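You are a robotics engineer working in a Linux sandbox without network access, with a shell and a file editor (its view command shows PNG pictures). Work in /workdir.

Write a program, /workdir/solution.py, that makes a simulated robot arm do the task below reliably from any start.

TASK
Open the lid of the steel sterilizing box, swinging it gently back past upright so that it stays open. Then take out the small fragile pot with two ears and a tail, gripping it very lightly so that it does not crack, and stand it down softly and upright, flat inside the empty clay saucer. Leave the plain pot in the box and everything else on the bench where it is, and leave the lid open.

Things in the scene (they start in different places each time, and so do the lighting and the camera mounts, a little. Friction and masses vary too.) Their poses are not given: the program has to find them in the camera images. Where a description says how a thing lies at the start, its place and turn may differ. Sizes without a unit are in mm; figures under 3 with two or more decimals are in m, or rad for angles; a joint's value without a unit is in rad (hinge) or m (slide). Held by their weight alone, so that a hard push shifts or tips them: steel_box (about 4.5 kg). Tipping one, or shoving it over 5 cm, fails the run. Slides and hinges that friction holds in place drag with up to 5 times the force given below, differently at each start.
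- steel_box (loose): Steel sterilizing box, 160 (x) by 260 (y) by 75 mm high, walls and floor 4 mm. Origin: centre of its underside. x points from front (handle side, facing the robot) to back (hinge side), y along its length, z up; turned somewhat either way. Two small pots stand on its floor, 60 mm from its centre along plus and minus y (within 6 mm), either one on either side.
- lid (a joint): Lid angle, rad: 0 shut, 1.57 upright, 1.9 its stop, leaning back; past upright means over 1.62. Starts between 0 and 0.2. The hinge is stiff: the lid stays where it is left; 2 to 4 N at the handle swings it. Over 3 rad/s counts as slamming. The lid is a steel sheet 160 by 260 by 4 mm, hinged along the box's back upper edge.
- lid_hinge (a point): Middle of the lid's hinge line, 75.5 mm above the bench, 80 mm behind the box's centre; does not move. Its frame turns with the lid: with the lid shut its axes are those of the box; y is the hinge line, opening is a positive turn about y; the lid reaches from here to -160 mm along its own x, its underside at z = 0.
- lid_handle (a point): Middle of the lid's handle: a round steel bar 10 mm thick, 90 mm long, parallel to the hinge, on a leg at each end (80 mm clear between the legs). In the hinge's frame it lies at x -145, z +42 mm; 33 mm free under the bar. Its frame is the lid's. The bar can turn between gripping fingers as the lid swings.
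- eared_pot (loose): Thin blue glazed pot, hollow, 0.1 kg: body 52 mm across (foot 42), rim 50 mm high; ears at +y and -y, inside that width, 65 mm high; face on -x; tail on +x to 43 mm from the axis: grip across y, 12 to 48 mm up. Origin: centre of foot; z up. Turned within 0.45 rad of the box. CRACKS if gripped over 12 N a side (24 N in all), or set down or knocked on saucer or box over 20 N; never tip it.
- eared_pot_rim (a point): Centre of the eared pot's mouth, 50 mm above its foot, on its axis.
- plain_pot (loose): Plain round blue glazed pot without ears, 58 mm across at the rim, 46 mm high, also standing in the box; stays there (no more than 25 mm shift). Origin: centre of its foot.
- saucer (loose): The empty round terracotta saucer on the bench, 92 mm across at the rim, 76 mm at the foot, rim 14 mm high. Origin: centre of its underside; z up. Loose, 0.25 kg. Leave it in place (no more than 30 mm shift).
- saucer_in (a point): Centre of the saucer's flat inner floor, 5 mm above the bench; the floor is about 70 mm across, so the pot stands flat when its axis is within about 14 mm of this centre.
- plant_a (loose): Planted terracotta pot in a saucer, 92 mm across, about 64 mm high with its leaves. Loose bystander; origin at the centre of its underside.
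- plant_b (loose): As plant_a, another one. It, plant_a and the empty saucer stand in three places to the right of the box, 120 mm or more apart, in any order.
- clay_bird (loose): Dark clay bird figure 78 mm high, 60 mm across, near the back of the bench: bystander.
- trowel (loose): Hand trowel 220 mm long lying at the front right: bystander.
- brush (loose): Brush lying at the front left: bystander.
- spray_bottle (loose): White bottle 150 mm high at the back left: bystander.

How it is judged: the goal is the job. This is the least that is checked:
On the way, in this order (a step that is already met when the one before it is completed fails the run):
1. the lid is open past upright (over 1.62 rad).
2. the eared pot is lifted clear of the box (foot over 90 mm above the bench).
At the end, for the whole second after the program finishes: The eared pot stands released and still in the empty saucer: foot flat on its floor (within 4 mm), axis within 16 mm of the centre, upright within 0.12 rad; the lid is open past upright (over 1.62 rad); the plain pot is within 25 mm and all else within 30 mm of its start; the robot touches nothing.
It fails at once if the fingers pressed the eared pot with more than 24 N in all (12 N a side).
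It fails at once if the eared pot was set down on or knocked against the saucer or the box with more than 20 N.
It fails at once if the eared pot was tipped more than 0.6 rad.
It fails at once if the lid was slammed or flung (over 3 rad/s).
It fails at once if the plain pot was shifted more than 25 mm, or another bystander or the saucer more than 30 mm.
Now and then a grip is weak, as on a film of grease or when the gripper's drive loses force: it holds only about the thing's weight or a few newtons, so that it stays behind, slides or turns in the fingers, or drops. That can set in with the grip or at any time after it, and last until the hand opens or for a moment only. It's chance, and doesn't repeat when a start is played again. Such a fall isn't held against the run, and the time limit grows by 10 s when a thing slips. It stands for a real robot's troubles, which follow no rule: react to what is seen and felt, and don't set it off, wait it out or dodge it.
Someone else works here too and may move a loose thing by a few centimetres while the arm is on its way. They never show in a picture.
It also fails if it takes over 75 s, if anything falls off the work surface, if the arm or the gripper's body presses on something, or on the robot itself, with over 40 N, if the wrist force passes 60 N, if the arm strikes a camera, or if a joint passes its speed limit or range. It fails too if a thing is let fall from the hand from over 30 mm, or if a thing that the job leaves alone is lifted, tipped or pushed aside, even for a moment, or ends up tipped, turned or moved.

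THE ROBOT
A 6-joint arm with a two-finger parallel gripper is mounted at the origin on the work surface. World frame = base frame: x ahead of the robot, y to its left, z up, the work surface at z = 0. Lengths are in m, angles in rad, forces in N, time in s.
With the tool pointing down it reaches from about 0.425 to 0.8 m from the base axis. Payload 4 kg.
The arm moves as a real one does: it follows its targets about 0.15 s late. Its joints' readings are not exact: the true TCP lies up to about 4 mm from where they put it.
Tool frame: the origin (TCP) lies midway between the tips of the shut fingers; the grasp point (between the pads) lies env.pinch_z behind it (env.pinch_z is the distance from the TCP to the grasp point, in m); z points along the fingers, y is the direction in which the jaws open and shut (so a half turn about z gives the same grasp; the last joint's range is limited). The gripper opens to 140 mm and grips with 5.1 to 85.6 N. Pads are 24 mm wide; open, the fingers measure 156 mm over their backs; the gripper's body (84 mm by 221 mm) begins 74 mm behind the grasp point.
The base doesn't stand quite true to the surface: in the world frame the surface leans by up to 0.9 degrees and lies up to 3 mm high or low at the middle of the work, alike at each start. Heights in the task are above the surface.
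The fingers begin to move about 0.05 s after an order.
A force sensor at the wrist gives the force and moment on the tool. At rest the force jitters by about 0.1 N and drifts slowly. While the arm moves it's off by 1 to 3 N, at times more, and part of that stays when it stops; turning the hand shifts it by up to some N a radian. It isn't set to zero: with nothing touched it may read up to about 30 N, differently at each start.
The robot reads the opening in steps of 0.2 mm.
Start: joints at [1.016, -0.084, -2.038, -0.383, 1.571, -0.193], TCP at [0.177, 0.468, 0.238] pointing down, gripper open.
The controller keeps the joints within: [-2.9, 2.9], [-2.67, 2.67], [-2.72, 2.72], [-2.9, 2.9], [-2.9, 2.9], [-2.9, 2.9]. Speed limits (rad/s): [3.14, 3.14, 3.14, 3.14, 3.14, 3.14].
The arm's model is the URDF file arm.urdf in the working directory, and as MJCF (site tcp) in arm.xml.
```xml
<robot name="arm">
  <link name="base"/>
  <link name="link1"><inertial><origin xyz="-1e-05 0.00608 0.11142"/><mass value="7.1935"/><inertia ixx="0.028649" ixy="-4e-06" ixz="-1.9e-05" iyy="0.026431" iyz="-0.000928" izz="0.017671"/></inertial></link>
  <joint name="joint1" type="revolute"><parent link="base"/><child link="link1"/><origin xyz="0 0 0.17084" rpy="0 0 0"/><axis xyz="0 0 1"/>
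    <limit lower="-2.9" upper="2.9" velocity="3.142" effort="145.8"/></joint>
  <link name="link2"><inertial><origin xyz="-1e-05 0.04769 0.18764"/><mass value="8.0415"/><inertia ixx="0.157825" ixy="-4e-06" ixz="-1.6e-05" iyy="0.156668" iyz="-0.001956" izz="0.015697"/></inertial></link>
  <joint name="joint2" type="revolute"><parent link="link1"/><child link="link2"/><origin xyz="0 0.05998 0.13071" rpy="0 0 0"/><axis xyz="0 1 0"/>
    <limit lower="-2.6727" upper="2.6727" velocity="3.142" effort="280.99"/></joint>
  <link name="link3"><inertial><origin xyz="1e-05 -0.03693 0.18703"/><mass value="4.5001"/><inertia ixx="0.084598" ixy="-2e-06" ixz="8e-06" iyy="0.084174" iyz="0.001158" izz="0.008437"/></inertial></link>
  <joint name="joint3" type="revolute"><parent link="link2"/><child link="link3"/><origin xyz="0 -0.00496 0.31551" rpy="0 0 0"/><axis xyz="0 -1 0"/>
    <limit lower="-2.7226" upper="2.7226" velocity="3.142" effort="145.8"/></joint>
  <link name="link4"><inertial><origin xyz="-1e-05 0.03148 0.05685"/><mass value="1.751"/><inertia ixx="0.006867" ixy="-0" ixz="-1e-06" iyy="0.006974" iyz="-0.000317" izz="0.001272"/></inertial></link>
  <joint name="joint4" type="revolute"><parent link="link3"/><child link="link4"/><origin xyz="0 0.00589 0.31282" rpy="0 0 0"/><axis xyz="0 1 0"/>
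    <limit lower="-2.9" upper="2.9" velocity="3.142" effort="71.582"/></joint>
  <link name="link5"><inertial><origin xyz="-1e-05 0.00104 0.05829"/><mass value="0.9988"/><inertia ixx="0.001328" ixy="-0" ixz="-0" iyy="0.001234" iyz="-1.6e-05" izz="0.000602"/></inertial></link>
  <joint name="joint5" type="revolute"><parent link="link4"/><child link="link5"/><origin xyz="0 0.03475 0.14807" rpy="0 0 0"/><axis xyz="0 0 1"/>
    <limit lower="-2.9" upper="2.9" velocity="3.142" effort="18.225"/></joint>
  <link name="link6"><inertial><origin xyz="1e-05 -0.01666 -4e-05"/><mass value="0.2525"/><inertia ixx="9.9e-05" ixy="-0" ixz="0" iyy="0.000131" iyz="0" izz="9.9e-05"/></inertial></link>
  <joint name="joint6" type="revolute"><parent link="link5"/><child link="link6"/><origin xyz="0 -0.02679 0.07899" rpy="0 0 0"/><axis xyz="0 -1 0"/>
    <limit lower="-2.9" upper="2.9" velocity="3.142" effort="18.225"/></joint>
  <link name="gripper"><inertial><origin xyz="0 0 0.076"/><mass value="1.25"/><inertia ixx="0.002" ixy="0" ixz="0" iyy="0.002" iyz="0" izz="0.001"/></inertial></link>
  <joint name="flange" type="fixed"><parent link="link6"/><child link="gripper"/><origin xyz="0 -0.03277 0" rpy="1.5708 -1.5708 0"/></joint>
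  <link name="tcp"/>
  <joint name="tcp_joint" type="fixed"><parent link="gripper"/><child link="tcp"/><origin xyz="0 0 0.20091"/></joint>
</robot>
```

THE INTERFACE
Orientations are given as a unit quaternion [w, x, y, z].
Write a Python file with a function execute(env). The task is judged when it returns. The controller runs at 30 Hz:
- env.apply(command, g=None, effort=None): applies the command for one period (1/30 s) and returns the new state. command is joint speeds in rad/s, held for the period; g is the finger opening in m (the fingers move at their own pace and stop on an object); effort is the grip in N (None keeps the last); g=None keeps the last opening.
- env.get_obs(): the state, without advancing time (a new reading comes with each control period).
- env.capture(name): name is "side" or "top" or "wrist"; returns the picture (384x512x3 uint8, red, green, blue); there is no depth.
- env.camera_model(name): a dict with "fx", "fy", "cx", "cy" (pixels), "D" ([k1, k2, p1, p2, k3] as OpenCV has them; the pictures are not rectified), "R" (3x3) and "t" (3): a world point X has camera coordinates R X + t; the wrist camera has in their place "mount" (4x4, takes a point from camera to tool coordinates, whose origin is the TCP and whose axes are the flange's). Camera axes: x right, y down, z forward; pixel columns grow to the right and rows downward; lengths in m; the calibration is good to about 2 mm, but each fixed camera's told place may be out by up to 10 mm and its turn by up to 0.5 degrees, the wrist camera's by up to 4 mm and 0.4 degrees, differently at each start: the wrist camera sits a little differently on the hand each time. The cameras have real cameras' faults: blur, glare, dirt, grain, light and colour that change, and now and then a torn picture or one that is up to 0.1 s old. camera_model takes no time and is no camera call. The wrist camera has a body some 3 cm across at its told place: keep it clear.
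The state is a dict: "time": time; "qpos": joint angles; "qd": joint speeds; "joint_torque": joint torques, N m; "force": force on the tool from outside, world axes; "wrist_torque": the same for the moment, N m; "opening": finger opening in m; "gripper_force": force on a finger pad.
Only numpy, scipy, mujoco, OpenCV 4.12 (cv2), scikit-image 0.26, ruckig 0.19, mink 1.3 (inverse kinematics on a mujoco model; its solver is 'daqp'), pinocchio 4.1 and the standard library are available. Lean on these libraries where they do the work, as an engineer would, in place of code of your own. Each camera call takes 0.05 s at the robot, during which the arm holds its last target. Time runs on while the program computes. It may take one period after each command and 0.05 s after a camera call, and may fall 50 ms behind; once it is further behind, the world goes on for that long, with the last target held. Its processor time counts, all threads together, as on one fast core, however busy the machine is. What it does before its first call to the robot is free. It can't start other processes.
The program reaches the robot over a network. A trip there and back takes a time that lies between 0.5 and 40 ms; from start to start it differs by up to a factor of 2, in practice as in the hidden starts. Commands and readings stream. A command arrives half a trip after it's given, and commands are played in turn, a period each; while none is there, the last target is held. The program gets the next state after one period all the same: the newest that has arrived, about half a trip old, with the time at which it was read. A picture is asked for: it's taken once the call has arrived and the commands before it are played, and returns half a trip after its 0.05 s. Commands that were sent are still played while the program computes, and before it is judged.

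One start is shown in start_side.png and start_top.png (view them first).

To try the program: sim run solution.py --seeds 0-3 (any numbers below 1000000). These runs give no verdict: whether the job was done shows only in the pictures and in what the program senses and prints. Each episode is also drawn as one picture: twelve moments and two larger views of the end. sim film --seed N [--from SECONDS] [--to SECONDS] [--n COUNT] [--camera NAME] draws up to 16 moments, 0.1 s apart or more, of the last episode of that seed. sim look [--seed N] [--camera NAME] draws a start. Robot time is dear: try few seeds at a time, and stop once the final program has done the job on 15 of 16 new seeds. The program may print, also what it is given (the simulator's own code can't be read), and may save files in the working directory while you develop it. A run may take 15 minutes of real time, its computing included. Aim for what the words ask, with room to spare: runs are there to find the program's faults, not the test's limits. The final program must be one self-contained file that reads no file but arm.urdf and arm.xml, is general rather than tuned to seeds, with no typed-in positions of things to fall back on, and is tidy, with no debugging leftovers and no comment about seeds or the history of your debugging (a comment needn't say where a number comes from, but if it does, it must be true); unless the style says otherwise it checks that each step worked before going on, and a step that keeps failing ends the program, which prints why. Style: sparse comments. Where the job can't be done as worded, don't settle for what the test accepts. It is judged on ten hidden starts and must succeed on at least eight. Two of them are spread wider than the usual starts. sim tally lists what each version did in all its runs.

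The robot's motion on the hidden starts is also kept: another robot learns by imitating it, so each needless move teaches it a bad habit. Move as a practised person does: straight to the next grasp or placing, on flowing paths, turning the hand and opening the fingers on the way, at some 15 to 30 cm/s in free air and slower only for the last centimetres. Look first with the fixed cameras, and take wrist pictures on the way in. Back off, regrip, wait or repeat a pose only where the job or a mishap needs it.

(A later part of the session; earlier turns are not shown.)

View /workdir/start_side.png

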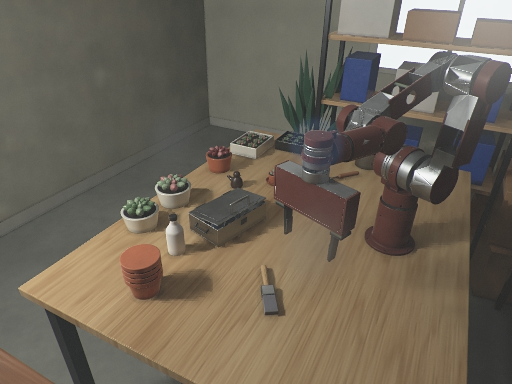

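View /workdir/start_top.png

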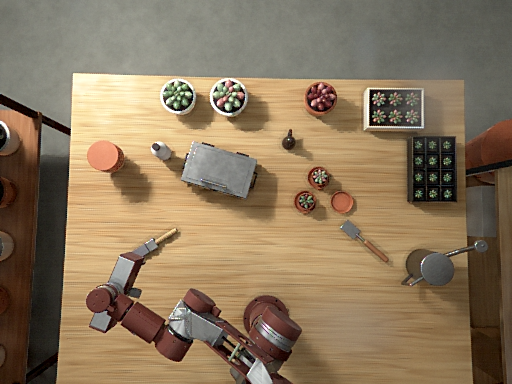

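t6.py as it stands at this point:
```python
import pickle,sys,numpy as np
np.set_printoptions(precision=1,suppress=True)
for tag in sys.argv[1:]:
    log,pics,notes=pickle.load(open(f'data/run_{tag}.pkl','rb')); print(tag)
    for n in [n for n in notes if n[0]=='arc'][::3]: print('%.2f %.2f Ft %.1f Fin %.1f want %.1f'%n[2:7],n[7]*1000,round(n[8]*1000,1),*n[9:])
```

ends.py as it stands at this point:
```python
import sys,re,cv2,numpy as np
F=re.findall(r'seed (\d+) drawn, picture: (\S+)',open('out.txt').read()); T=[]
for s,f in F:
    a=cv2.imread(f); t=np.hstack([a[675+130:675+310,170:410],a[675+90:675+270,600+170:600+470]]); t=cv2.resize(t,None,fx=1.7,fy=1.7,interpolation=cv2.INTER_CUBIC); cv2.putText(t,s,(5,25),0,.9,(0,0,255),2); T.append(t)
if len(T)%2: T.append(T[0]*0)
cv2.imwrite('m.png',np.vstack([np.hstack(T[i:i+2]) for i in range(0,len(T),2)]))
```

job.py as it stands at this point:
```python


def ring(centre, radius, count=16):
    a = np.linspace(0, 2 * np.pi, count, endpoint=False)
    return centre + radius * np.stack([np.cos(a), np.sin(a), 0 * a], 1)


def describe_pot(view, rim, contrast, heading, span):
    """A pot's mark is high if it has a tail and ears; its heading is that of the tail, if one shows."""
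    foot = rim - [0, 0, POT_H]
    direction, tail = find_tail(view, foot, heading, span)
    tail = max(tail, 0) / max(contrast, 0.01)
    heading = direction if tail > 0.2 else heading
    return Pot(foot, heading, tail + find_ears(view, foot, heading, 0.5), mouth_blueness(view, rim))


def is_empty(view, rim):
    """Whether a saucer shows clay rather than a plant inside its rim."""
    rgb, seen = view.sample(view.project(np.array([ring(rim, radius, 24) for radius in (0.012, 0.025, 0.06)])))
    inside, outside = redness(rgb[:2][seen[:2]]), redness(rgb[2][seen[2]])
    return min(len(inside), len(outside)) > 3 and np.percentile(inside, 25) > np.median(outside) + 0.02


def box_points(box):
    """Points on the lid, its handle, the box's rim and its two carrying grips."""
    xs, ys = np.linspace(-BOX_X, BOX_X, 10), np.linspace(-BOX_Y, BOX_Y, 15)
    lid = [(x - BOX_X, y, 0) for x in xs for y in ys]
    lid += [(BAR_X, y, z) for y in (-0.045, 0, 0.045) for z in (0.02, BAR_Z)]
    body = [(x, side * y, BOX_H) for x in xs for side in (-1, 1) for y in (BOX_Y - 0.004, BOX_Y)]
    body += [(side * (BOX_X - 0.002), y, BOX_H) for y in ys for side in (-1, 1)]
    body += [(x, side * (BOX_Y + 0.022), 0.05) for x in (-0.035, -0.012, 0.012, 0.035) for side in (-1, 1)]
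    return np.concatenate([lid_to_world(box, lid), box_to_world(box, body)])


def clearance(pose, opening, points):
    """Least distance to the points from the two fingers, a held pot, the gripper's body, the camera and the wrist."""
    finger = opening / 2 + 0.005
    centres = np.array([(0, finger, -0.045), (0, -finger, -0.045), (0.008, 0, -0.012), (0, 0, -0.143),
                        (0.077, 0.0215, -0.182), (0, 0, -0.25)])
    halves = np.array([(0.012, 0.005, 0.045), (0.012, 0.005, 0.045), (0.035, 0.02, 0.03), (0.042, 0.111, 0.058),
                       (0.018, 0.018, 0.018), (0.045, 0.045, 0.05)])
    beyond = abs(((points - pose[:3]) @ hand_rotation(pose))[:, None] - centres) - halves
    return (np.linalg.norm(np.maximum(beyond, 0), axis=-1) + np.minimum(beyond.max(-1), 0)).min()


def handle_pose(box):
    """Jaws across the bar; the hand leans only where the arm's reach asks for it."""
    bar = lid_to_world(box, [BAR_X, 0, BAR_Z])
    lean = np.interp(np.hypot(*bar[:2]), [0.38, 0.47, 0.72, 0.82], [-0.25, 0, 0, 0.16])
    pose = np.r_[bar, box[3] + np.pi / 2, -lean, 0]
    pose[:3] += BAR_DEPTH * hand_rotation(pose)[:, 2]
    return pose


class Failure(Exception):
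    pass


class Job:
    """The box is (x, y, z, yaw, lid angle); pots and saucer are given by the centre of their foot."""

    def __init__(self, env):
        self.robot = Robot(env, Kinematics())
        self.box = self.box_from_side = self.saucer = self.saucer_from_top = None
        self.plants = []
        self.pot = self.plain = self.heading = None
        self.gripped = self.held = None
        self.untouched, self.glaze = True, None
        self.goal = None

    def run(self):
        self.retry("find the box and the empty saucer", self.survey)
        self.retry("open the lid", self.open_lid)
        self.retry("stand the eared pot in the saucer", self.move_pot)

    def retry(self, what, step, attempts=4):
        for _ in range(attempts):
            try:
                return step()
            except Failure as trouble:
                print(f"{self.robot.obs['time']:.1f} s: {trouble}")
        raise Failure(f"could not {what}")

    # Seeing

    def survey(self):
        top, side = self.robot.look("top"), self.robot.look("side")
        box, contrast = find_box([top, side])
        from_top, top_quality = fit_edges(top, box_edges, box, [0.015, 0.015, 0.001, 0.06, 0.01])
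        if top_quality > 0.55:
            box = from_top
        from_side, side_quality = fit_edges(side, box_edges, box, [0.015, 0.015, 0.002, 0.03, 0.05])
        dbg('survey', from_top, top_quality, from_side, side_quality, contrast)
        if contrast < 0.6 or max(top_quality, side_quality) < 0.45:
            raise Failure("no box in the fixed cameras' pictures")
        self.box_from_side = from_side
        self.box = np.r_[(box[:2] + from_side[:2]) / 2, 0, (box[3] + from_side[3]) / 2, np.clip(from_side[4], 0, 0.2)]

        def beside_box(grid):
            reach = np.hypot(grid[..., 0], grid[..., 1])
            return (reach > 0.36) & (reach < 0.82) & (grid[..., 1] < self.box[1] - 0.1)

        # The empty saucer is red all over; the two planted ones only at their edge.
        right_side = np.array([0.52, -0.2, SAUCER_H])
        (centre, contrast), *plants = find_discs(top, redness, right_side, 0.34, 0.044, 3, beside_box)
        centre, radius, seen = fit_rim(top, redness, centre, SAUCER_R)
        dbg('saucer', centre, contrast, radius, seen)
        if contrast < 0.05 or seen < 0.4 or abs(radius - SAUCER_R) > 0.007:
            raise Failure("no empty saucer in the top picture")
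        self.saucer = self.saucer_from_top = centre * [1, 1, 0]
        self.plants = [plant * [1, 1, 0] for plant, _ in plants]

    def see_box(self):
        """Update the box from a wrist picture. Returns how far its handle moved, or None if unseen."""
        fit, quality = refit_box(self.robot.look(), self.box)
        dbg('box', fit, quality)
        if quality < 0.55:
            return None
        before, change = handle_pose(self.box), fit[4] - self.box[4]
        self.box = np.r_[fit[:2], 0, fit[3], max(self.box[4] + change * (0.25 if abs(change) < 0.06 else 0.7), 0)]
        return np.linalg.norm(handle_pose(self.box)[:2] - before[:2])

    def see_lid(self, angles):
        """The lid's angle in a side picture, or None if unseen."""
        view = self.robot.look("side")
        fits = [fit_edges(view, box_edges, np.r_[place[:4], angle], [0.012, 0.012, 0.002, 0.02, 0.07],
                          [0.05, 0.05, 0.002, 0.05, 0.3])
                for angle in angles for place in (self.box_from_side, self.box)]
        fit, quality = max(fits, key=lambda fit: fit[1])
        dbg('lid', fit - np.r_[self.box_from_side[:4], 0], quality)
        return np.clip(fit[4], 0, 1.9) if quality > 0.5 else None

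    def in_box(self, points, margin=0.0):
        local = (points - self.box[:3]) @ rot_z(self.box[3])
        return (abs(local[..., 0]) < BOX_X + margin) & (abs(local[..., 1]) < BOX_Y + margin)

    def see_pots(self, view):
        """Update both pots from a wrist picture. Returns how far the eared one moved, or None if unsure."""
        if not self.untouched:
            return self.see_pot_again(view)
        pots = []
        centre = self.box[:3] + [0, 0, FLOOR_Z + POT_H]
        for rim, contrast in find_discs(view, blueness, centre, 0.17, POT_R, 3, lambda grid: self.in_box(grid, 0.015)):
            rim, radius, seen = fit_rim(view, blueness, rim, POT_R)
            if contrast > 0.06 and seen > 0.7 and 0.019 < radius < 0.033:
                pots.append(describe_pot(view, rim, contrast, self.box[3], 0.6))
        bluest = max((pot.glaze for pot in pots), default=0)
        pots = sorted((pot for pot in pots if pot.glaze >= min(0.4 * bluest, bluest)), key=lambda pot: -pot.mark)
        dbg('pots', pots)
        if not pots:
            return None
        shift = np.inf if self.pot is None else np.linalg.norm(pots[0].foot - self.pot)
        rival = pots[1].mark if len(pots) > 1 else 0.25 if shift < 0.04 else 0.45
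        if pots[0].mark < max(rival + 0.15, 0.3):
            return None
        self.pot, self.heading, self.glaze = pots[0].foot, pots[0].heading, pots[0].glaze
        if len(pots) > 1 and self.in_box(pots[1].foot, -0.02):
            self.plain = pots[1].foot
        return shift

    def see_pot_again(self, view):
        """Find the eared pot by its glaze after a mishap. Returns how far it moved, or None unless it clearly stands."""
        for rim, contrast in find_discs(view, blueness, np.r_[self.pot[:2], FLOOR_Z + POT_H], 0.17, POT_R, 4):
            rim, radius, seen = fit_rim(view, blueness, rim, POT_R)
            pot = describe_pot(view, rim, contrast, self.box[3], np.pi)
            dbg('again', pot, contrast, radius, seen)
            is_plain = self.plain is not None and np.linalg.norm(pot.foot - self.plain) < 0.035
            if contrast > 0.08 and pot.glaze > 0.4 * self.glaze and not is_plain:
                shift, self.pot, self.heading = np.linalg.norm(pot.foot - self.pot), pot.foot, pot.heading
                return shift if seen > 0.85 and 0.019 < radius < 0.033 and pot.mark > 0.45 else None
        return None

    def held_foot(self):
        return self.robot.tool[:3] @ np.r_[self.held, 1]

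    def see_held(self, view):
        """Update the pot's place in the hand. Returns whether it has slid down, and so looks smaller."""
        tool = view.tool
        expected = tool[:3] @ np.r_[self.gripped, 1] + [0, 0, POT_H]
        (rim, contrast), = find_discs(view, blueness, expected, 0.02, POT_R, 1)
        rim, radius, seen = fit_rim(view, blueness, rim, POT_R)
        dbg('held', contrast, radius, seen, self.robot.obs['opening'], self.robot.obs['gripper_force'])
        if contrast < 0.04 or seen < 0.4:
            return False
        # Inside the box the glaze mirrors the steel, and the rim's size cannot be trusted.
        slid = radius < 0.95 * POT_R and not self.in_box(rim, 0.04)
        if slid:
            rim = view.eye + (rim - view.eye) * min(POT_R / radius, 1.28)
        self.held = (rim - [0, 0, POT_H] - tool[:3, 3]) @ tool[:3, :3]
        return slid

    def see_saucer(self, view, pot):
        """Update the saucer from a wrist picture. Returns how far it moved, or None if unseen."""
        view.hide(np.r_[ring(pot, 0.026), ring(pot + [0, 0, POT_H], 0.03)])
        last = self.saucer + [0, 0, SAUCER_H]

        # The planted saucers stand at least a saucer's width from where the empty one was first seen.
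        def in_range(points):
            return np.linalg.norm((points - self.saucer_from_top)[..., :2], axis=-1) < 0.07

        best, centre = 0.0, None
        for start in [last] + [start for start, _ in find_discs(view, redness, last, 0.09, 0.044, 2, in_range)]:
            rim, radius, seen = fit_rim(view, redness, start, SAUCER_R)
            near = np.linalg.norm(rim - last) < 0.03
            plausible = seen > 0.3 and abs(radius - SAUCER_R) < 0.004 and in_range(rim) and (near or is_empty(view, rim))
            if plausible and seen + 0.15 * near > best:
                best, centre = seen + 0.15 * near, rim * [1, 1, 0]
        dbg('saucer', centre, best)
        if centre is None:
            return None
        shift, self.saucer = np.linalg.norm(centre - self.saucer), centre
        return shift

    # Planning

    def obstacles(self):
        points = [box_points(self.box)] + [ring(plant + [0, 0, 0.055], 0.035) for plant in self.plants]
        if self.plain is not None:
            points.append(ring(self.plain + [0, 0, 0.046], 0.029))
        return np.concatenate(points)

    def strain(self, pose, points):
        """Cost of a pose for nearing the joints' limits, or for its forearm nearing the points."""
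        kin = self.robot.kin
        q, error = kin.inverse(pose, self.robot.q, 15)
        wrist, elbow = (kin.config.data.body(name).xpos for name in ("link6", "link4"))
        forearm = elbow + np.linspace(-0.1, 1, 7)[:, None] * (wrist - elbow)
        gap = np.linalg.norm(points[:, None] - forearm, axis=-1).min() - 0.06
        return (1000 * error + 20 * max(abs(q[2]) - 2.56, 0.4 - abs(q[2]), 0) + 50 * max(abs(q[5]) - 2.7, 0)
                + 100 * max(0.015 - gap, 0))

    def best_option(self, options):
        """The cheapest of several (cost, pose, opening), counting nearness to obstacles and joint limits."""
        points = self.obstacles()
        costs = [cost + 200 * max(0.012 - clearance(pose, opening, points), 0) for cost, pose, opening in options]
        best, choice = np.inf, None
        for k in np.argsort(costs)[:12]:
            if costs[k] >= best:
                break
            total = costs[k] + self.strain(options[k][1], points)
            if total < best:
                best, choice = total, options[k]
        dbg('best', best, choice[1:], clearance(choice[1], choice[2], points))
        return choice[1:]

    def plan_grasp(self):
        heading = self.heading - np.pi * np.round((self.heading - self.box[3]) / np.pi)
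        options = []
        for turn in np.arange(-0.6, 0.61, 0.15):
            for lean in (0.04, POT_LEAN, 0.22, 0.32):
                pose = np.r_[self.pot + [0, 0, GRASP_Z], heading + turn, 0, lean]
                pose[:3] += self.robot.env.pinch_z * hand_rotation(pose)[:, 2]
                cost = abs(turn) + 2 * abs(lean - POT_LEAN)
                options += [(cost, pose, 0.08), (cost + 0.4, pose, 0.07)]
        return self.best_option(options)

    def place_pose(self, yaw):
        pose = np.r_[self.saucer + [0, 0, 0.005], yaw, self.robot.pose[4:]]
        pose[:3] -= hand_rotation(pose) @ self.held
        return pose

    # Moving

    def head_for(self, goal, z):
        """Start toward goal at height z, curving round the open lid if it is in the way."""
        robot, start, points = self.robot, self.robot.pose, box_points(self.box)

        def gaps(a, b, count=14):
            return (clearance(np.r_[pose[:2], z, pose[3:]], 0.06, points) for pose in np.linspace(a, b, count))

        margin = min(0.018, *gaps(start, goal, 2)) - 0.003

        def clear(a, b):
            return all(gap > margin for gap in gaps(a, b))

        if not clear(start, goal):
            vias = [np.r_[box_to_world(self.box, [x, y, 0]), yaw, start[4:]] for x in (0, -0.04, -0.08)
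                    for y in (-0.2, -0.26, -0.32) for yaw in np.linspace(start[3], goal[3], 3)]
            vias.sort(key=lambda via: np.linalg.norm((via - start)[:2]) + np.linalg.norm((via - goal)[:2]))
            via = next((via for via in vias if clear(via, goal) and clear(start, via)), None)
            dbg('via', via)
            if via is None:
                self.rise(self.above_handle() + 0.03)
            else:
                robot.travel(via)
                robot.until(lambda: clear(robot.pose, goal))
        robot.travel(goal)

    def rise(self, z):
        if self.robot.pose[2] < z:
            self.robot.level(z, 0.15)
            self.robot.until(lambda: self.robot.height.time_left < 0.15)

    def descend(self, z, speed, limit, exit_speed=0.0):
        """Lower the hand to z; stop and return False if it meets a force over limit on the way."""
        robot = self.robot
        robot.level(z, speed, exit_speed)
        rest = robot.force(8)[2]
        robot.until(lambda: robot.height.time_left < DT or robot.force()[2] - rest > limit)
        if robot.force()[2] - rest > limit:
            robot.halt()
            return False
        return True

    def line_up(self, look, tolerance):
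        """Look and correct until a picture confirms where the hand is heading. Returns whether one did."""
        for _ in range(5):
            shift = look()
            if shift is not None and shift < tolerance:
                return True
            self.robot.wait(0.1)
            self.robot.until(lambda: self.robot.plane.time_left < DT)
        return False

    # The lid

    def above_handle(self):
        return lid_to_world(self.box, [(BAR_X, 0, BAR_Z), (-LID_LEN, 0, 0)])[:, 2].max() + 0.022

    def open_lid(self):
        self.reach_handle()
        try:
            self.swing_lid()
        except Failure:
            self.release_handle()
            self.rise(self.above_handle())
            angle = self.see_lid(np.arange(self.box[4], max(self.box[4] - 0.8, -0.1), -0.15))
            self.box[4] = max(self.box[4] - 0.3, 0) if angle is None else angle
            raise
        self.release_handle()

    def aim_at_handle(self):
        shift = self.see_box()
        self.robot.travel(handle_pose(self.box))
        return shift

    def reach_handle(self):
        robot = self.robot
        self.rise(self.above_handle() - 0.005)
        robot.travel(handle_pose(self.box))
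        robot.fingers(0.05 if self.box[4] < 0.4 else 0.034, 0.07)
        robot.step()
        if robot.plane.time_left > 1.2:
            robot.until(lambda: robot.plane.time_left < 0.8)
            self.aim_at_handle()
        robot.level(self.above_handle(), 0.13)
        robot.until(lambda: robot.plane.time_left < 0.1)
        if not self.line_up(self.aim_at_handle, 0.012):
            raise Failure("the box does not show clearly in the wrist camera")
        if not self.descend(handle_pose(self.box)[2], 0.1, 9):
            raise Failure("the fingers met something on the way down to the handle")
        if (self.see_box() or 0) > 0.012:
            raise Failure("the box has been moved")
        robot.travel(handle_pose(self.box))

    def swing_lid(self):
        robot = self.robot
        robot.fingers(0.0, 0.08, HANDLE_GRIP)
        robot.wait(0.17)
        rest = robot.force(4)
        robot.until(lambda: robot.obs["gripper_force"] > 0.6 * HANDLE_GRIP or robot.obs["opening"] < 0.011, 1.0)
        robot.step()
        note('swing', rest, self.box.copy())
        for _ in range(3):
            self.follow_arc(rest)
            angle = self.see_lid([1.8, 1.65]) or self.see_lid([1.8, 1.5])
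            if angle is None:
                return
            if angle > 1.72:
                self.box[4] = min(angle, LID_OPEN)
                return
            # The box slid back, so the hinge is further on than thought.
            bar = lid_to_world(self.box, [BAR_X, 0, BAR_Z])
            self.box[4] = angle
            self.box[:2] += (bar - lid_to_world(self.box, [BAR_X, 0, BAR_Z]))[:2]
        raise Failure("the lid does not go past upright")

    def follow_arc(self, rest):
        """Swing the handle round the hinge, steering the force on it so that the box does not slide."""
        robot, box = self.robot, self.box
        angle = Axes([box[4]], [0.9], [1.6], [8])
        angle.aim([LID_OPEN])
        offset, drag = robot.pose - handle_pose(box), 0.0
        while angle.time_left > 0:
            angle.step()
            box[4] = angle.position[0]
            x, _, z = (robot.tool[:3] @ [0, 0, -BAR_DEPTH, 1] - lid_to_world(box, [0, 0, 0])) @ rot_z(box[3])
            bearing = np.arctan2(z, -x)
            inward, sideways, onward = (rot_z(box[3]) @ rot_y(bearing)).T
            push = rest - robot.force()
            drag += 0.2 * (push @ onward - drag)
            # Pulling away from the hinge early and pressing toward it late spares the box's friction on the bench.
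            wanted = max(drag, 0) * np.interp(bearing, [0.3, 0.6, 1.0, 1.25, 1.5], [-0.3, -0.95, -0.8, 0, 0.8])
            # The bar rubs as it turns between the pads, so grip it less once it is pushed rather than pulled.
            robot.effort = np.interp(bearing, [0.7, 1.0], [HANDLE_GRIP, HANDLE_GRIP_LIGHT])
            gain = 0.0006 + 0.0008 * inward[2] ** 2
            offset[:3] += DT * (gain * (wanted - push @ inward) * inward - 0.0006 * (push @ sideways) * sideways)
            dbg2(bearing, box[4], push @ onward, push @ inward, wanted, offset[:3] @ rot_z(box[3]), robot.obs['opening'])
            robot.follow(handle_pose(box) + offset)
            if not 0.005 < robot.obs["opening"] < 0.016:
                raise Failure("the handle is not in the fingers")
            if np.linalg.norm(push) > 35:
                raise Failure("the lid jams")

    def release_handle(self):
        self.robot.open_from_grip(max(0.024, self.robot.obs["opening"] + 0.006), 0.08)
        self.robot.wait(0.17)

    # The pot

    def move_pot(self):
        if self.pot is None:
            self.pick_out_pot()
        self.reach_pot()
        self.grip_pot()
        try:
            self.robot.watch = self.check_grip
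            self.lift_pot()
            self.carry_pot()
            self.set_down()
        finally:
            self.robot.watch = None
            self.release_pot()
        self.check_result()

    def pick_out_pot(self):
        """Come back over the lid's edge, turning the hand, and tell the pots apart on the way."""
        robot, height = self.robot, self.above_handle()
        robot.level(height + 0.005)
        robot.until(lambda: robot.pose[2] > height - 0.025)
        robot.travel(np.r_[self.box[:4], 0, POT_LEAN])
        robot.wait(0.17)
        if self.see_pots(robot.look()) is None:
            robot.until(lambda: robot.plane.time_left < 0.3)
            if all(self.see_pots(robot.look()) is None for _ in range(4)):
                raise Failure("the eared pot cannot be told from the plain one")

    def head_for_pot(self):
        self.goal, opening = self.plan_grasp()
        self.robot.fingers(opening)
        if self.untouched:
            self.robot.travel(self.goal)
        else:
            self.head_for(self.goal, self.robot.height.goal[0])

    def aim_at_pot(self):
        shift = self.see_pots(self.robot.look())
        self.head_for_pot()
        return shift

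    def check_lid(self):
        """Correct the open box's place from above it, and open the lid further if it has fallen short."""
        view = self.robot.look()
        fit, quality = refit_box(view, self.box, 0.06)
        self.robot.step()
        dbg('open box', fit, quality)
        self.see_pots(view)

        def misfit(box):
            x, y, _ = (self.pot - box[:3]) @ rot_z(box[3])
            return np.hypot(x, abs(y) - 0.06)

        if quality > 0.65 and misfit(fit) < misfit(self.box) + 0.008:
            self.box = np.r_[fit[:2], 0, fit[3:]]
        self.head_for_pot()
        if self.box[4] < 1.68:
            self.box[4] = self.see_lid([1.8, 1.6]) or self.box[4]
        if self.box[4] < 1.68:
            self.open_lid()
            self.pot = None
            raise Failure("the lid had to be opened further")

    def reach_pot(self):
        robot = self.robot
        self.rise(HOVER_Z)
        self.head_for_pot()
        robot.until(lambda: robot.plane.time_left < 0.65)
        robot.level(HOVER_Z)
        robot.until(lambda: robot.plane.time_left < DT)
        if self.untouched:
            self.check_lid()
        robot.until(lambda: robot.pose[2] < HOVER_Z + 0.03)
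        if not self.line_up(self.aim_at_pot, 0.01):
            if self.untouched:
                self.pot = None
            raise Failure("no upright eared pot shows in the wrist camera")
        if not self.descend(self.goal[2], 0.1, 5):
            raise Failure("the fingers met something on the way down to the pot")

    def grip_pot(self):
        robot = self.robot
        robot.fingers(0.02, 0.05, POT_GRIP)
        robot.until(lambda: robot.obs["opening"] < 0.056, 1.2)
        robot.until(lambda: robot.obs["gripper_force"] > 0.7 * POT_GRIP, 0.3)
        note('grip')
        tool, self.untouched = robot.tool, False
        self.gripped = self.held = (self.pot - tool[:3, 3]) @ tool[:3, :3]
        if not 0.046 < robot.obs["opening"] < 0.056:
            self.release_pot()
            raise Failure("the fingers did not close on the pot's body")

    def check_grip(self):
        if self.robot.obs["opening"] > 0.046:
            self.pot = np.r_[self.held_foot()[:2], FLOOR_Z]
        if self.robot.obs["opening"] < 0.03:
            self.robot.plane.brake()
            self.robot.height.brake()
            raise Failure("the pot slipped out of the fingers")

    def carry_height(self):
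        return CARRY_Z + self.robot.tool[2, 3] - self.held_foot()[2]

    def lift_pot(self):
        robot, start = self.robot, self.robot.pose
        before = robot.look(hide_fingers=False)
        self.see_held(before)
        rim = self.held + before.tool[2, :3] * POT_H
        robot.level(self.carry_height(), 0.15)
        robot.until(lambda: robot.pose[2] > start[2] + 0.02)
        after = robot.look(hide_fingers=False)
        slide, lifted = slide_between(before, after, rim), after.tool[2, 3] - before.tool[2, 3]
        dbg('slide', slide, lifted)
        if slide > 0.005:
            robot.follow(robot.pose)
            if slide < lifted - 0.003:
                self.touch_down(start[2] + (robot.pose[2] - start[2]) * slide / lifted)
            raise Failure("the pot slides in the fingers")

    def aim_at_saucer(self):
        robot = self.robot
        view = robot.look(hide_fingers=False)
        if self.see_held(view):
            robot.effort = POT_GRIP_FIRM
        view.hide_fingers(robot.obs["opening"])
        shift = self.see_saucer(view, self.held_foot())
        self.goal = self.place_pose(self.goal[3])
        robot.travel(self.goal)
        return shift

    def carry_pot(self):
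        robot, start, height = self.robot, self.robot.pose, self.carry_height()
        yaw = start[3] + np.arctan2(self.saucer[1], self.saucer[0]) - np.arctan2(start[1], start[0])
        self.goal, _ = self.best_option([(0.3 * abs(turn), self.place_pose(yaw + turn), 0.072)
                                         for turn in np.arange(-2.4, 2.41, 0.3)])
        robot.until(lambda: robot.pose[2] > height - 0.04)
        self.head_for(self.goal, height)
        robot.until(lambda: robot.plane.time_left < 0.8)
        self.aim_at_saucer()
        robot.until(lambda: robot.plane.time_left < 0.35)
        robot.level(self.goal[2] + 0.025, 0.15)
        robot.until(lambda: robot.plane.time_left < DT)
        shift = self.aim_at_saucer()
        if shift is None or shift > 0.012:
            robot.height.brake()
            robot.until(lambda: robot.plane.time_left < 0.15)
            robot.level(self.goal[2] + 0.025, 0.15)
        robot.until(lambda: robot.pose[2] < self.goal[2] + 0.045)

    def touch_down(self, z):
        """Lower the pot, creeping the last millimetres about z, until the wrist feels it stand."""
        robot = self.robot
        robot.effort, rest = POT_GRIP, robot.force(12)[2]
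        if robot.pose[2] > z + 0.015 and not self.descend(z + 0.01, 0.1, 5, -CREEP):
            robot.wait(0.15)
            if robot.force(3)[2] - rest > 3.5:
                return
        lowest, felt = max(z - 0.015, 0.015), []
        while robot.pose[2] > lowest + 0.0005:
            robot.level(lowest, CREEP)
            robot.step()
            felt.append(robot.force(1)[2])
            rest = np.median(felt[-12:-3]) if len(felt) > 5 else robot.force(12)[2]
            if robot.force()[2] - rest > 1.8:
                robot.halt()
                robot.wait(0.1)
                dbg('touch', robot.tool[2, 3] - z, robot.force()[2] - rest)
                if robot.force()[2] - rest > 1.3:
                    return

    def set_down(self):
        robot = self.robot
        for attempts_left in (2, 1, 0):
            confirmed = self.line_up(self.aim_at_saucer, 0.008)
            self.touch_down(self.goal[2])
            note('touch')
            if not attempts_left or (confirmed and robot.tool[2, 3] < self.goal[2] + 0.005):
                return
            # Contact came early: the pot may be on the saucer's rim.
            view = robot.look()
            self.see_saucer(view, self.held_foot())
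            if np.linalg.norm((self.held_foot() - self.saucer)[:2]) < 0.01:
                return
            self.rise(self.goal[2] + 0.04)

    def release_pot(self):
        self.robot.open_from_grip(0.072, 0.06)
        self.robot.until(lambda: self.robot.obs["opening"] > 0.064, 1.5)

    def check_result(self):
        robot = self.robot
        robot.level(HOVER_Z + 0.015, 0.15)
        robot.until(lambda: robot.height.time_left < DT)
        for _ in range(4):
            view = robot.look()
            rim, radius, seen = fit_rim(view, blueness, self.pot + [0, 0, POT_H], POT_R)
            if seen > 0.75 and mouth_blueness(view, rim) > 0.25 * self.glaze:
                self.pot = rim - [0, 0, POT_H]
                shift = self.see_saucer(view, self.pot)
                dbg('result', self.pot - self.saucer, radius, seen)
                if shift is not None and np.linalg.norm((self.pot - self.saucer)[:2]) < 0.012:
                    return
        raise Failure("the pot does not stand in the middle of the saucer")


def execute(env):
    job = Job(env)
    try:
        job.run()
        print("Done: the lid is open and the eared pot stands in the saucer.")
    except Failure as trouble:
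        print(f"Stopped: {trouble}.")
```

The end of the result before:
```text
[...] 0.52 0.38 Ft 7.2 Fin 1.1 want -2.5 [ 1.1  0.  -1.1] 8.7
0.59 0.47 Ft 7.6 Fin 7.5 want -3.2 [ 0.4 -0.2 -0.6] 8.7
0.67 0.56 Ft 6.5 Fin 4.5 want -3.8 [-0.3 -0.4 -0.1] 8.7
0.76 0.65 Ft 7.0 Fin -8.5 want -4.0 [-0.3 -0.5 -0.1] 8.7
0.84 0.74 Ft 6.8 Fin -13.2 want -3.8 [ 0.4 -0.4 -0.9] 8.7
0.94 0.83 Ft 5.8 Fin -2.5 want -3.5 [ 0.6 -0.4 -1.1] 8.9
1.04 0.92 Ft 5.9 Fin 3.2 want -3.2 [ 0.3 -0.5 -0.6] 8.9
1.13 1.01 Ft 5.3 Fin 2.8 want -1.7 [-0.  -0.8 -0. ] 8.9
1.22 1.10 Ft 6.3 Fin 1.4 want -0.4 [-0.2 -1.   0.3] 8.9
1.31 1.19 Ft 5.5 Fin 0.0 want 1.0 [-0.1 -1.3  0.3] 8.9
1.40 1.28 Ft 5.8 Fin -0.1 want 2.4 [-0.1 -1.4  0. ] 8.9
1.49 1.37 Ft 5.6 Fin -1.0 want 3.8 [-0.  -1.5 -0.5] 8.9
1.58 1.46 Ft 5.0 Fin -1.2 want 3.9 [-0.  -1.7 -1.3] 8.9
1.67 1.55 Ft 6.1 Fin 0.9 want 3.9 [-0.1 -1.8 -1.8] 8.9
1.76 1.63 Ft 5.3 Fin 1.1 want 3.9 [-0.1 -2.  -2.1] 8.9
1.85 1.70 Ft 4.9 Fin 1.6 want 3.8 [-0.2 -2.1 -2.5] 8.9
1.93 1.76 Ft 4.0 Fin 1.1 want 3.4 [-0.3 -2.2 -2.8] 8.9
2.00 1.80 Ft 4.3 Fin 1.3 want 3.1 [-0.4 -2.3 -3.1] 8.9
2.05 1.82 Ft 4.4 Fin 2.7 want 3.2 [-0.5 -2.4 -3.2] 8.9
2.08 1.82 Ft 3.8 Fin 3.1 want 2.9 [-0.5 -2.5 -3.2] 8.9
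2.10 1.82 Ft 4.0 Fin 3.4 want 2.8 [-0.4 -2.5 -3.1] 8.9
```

```bash
cd /workdir && cat > e.py <<'EOF'
def sub(s,a,b):
    assert s.count(a)==1,(s.count(a),a)
    return s.replace(a,b)
s=open('job.py').read()
s=sub(s,"[0.3, 0.7, 1.05, 1.25, 1.5], [-0.25, -0.6, -0.5, 0, 0.7]","[0.3, 0.6, 1.0, 1.25, 1.5], [-0.3, -0.95, -0.8, 0, 0.8]")
open('job.py','w').write(s)
EOF
python e.py; python build.py; sim run dev.py --seeds 101 > out.txt; cat out.txt | cut -c1-220; sim tally | tail -1; python t6.py 530745; python ends.py
```

```text
seed 101: ran (18.12 s, 0.06 s of it while the program computed)
  peaks (forces smoothed over 0.04 s; joint_speed as a share of its limit): {'wrist_N': 13.31, 'joint_speed': 0.53}
  printed:
    0.00 survey [0.5641 0.1511 0.0001 0.4707 0.0978] 0.8158 [0.5686 0.1451 0.0002 0.4744 0.0554] 0.75 2.9036
    0.00 saucer [ 0.5476 -0.2791  0.014 ] 0.1426 0.0452 1.0
    1.72 box [0.5678 0.1546 0.0002 0.4779 0.0271] 0.7606
    2.42 box [0.5675 0.152  0.0018 0.4779 0.0449] 0.8438
    3.27 box [0.5679 0.1518 0.0022 0.4811 0.0392] 0.8421
    6.74 lid [ 0.0057 -0.0003  0.     -0.0052  1.7937] 0.7887
    7.64 pots [Pot(foot=array([0.6091, 0.0954, 0.004 ]), heading=np.float64(0.6811425961841199), mark=np.float64(0.8670491838903451), glaze=np.float32(0.23947832)), Pot(foot=array([0.5431, 0.2071, 0.004 ]), heading=np.fl
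    7.64 best 0.599 (array([0.6103, 0.0961, 0.0216, 0.5311, 0.    , 0.12  ]), 0.07) 0.0118
    8.90 open box [0.5704 0.1517 0.0009 0.4883 1.7684] 0.7547
    8.90 pots [Pot(foot=array([0.6003, 0.0973, 0.004 ]), heading=np.float64(0.33114259618411956), mark=np.float64(1.1305566282420596), glaze=np.float32(0.26391634)), Pot(foot=array([0.5368, 0.2082, 0.004 ]), heading=np.f
    8.90 best 0.0 (array([0.6016, 0.0978, 0.0216, 0.3311, 0.    , 0.12  ]), 0.08) 0.0146
    9.10 pots [Pot(foot=array([0.5995, 0.096 , 0.004 ]), heading=np.float64(0.38827727154005626), mark=np.float64(1.1990219422026034), glaze=np.float32(0.26313353)), Pot(foot=array([0.5364, 0.2086, 0.004 ]), heading=np.f
    9.10 best 0.0001 (array([0.6008, 0.0965, 0.0216, 0.3883, 0.    , 0.12  ]), 0.08) 0.0136
    10.90 held 0.2572 0.0251 0.8333 0.0514 5.7558
    11.32 slide 0.0 0.0062
    11.32 best 0.0 (array([ 0.547 , -0.2785,  0.0229, -0.2424, -0.    ,  0.12  ]), 0.072) 0.0592
    12.89 held 0.4735 0.0258 0.7833 0.0514 5.308
    12.89 saucer [ 0.5451 -0.2796  0.    ] 1.15
    13.66 held 0.4727 0.0262 0.7 0.0514 5.3084
    13.66 saucer [ 0.5426 -0.2789  0.    ] 0.5833
    13.98 held 0.4831 0.0263 0.75 0.0514 5.3086
    13.98 saucer [ 0.5428 -0.2787  0.    ] 0.6
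    15.52 touch 0.0016 4.4658
    16.75 saucer [ 0.5414 -0.2772  0.    ] 0.7333
    16.75 result [ 0.0019 -0.002   0.004 ] 0.0268 0.9667
    Done: the lid is open and the eared pot stands in the saucer.
    tag 530745 drag 8.8 max grip 5.755821597558679
seed 101 drawn, picture: /workdir/pics/film_55_101.png
1 run
The program as it stands hasn't run.
530745
0.32 0.05 Ft -0.7 Fin 6.6 want -0.0 [-0.1  0.   0.3] 9.5
0.32 0.05 Ft 1.2 Fin 1.8 want -0.2 [-0.2 -0.   0.4] 9.5
0.32 0.06 Ft 1.1 Fin 2.0 want -0.3 [-0.4 -0.1  0.4] 9.5
0.32 0.09 Ft 6.9 Fin -5.9 want -0.9 [-0.3 -0.2  0.4] 9.5
0.33 0.14 Ft 9.2 Fin -6.5 want -2.1 [ 0.1 -0.4  0.3] 9.5
0.36 0.20 Ft 10.0 Fin -2.1 want -3.3 [ 0.1 -0.5  0.2] 9.5
0.40 0.28 Ft 9.7 Fin 6.5 want -4.5 [-0.4 -0.5  0.5] 9.5
0.47 0.36 Ft 9.2 Fin 4.0 want -6.1 [-1.1 -0.5  0.8] 9.5
0.55 0.45 Ft 9.6 Fin 4.2 want -7.8 [-1.9 -0.5  1.3] 9.5
0.64 0.54 Ft 8.9 Fin 4.2 want -8.7 [-2.8 -0.5  1.9] 9.5
0.73 0.63 Ft 9.2 Fin 3.0 want -8.3 [-3.6 -0.4  2.6] 9.5
0.82 0.72 Ft 8.6 Fin -6.9 want -7.9 [-3.9 -0.5  2.9] 9.5
0.90 0.81 Ft 9.4 Fin -1.7 want -7.4 [-4.1 -0.6  3.1] 9.5
1.00 0.90 Ft 8.6 Fin 2.9 want -7.2 [-4.8 -0.6  4.1] 9.5
1.09 0.99 Ft 8.6 Fin 2.3 want -4.6 [-5.2 -0.6  4.9] 9.5
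1.17 1.08 Ft 9.4 Fin 1.2 want -2.2 [-5.5 -0.6  5.4] 9.5
1.26 1.17 Ft 8.8 Fin 2.0 want 0.3 [-5.6 -0.6  5.7] 9.5
1.35 1.26 Ft 8.4 Fin 4.4 want 2.9 [-5.6 -0.6  5.9] 9.5
1.44 1.35 Ft 7.5 Fin 6.3 want 5.1 [-5.7 -0.5  6.1] 9.5
1.53 1.44 Ft 8.2 Fin 7.5 want 6.5 [-5.7 -0.5  6.2] 9.5
1.62 1.53 Ft 10.3 Fin 8.7 want 7.1 [-5.7 -0.5  6.5] 9.5
1.70 1.62 Ft 9.2 Fin 8.1 want 7.3 [-5.6 -0.4  6.6] 9.5
1.79 1.69 Ft 8.4 Fin 8.2 want 7.2 [-5.6 -0.4  6.7] 9.5
1.87 1.75 Ft 7.2 Fin 6.9 want 6.7 [-5.6 -0.4  6.7] 9.5
1.93 1.79 Ft 7.0 Fin 8.0 want 6.1 [-5.6 -0.4  6.9] 9.5
1.98 1.82 Ft 6.9 Fin 7.1 want 5.8 [-5.5 -0.5  7.1] 9.5
2.02 1.83 Ft 6.9 Fin 6.8 want 5.7 [-5.4 -0.6  7.2] 9.5
2.04 1.83 Ft 7.3 Fin 6.8 want 5.8 [-5.4 -0.7  7.3] 9.5
```

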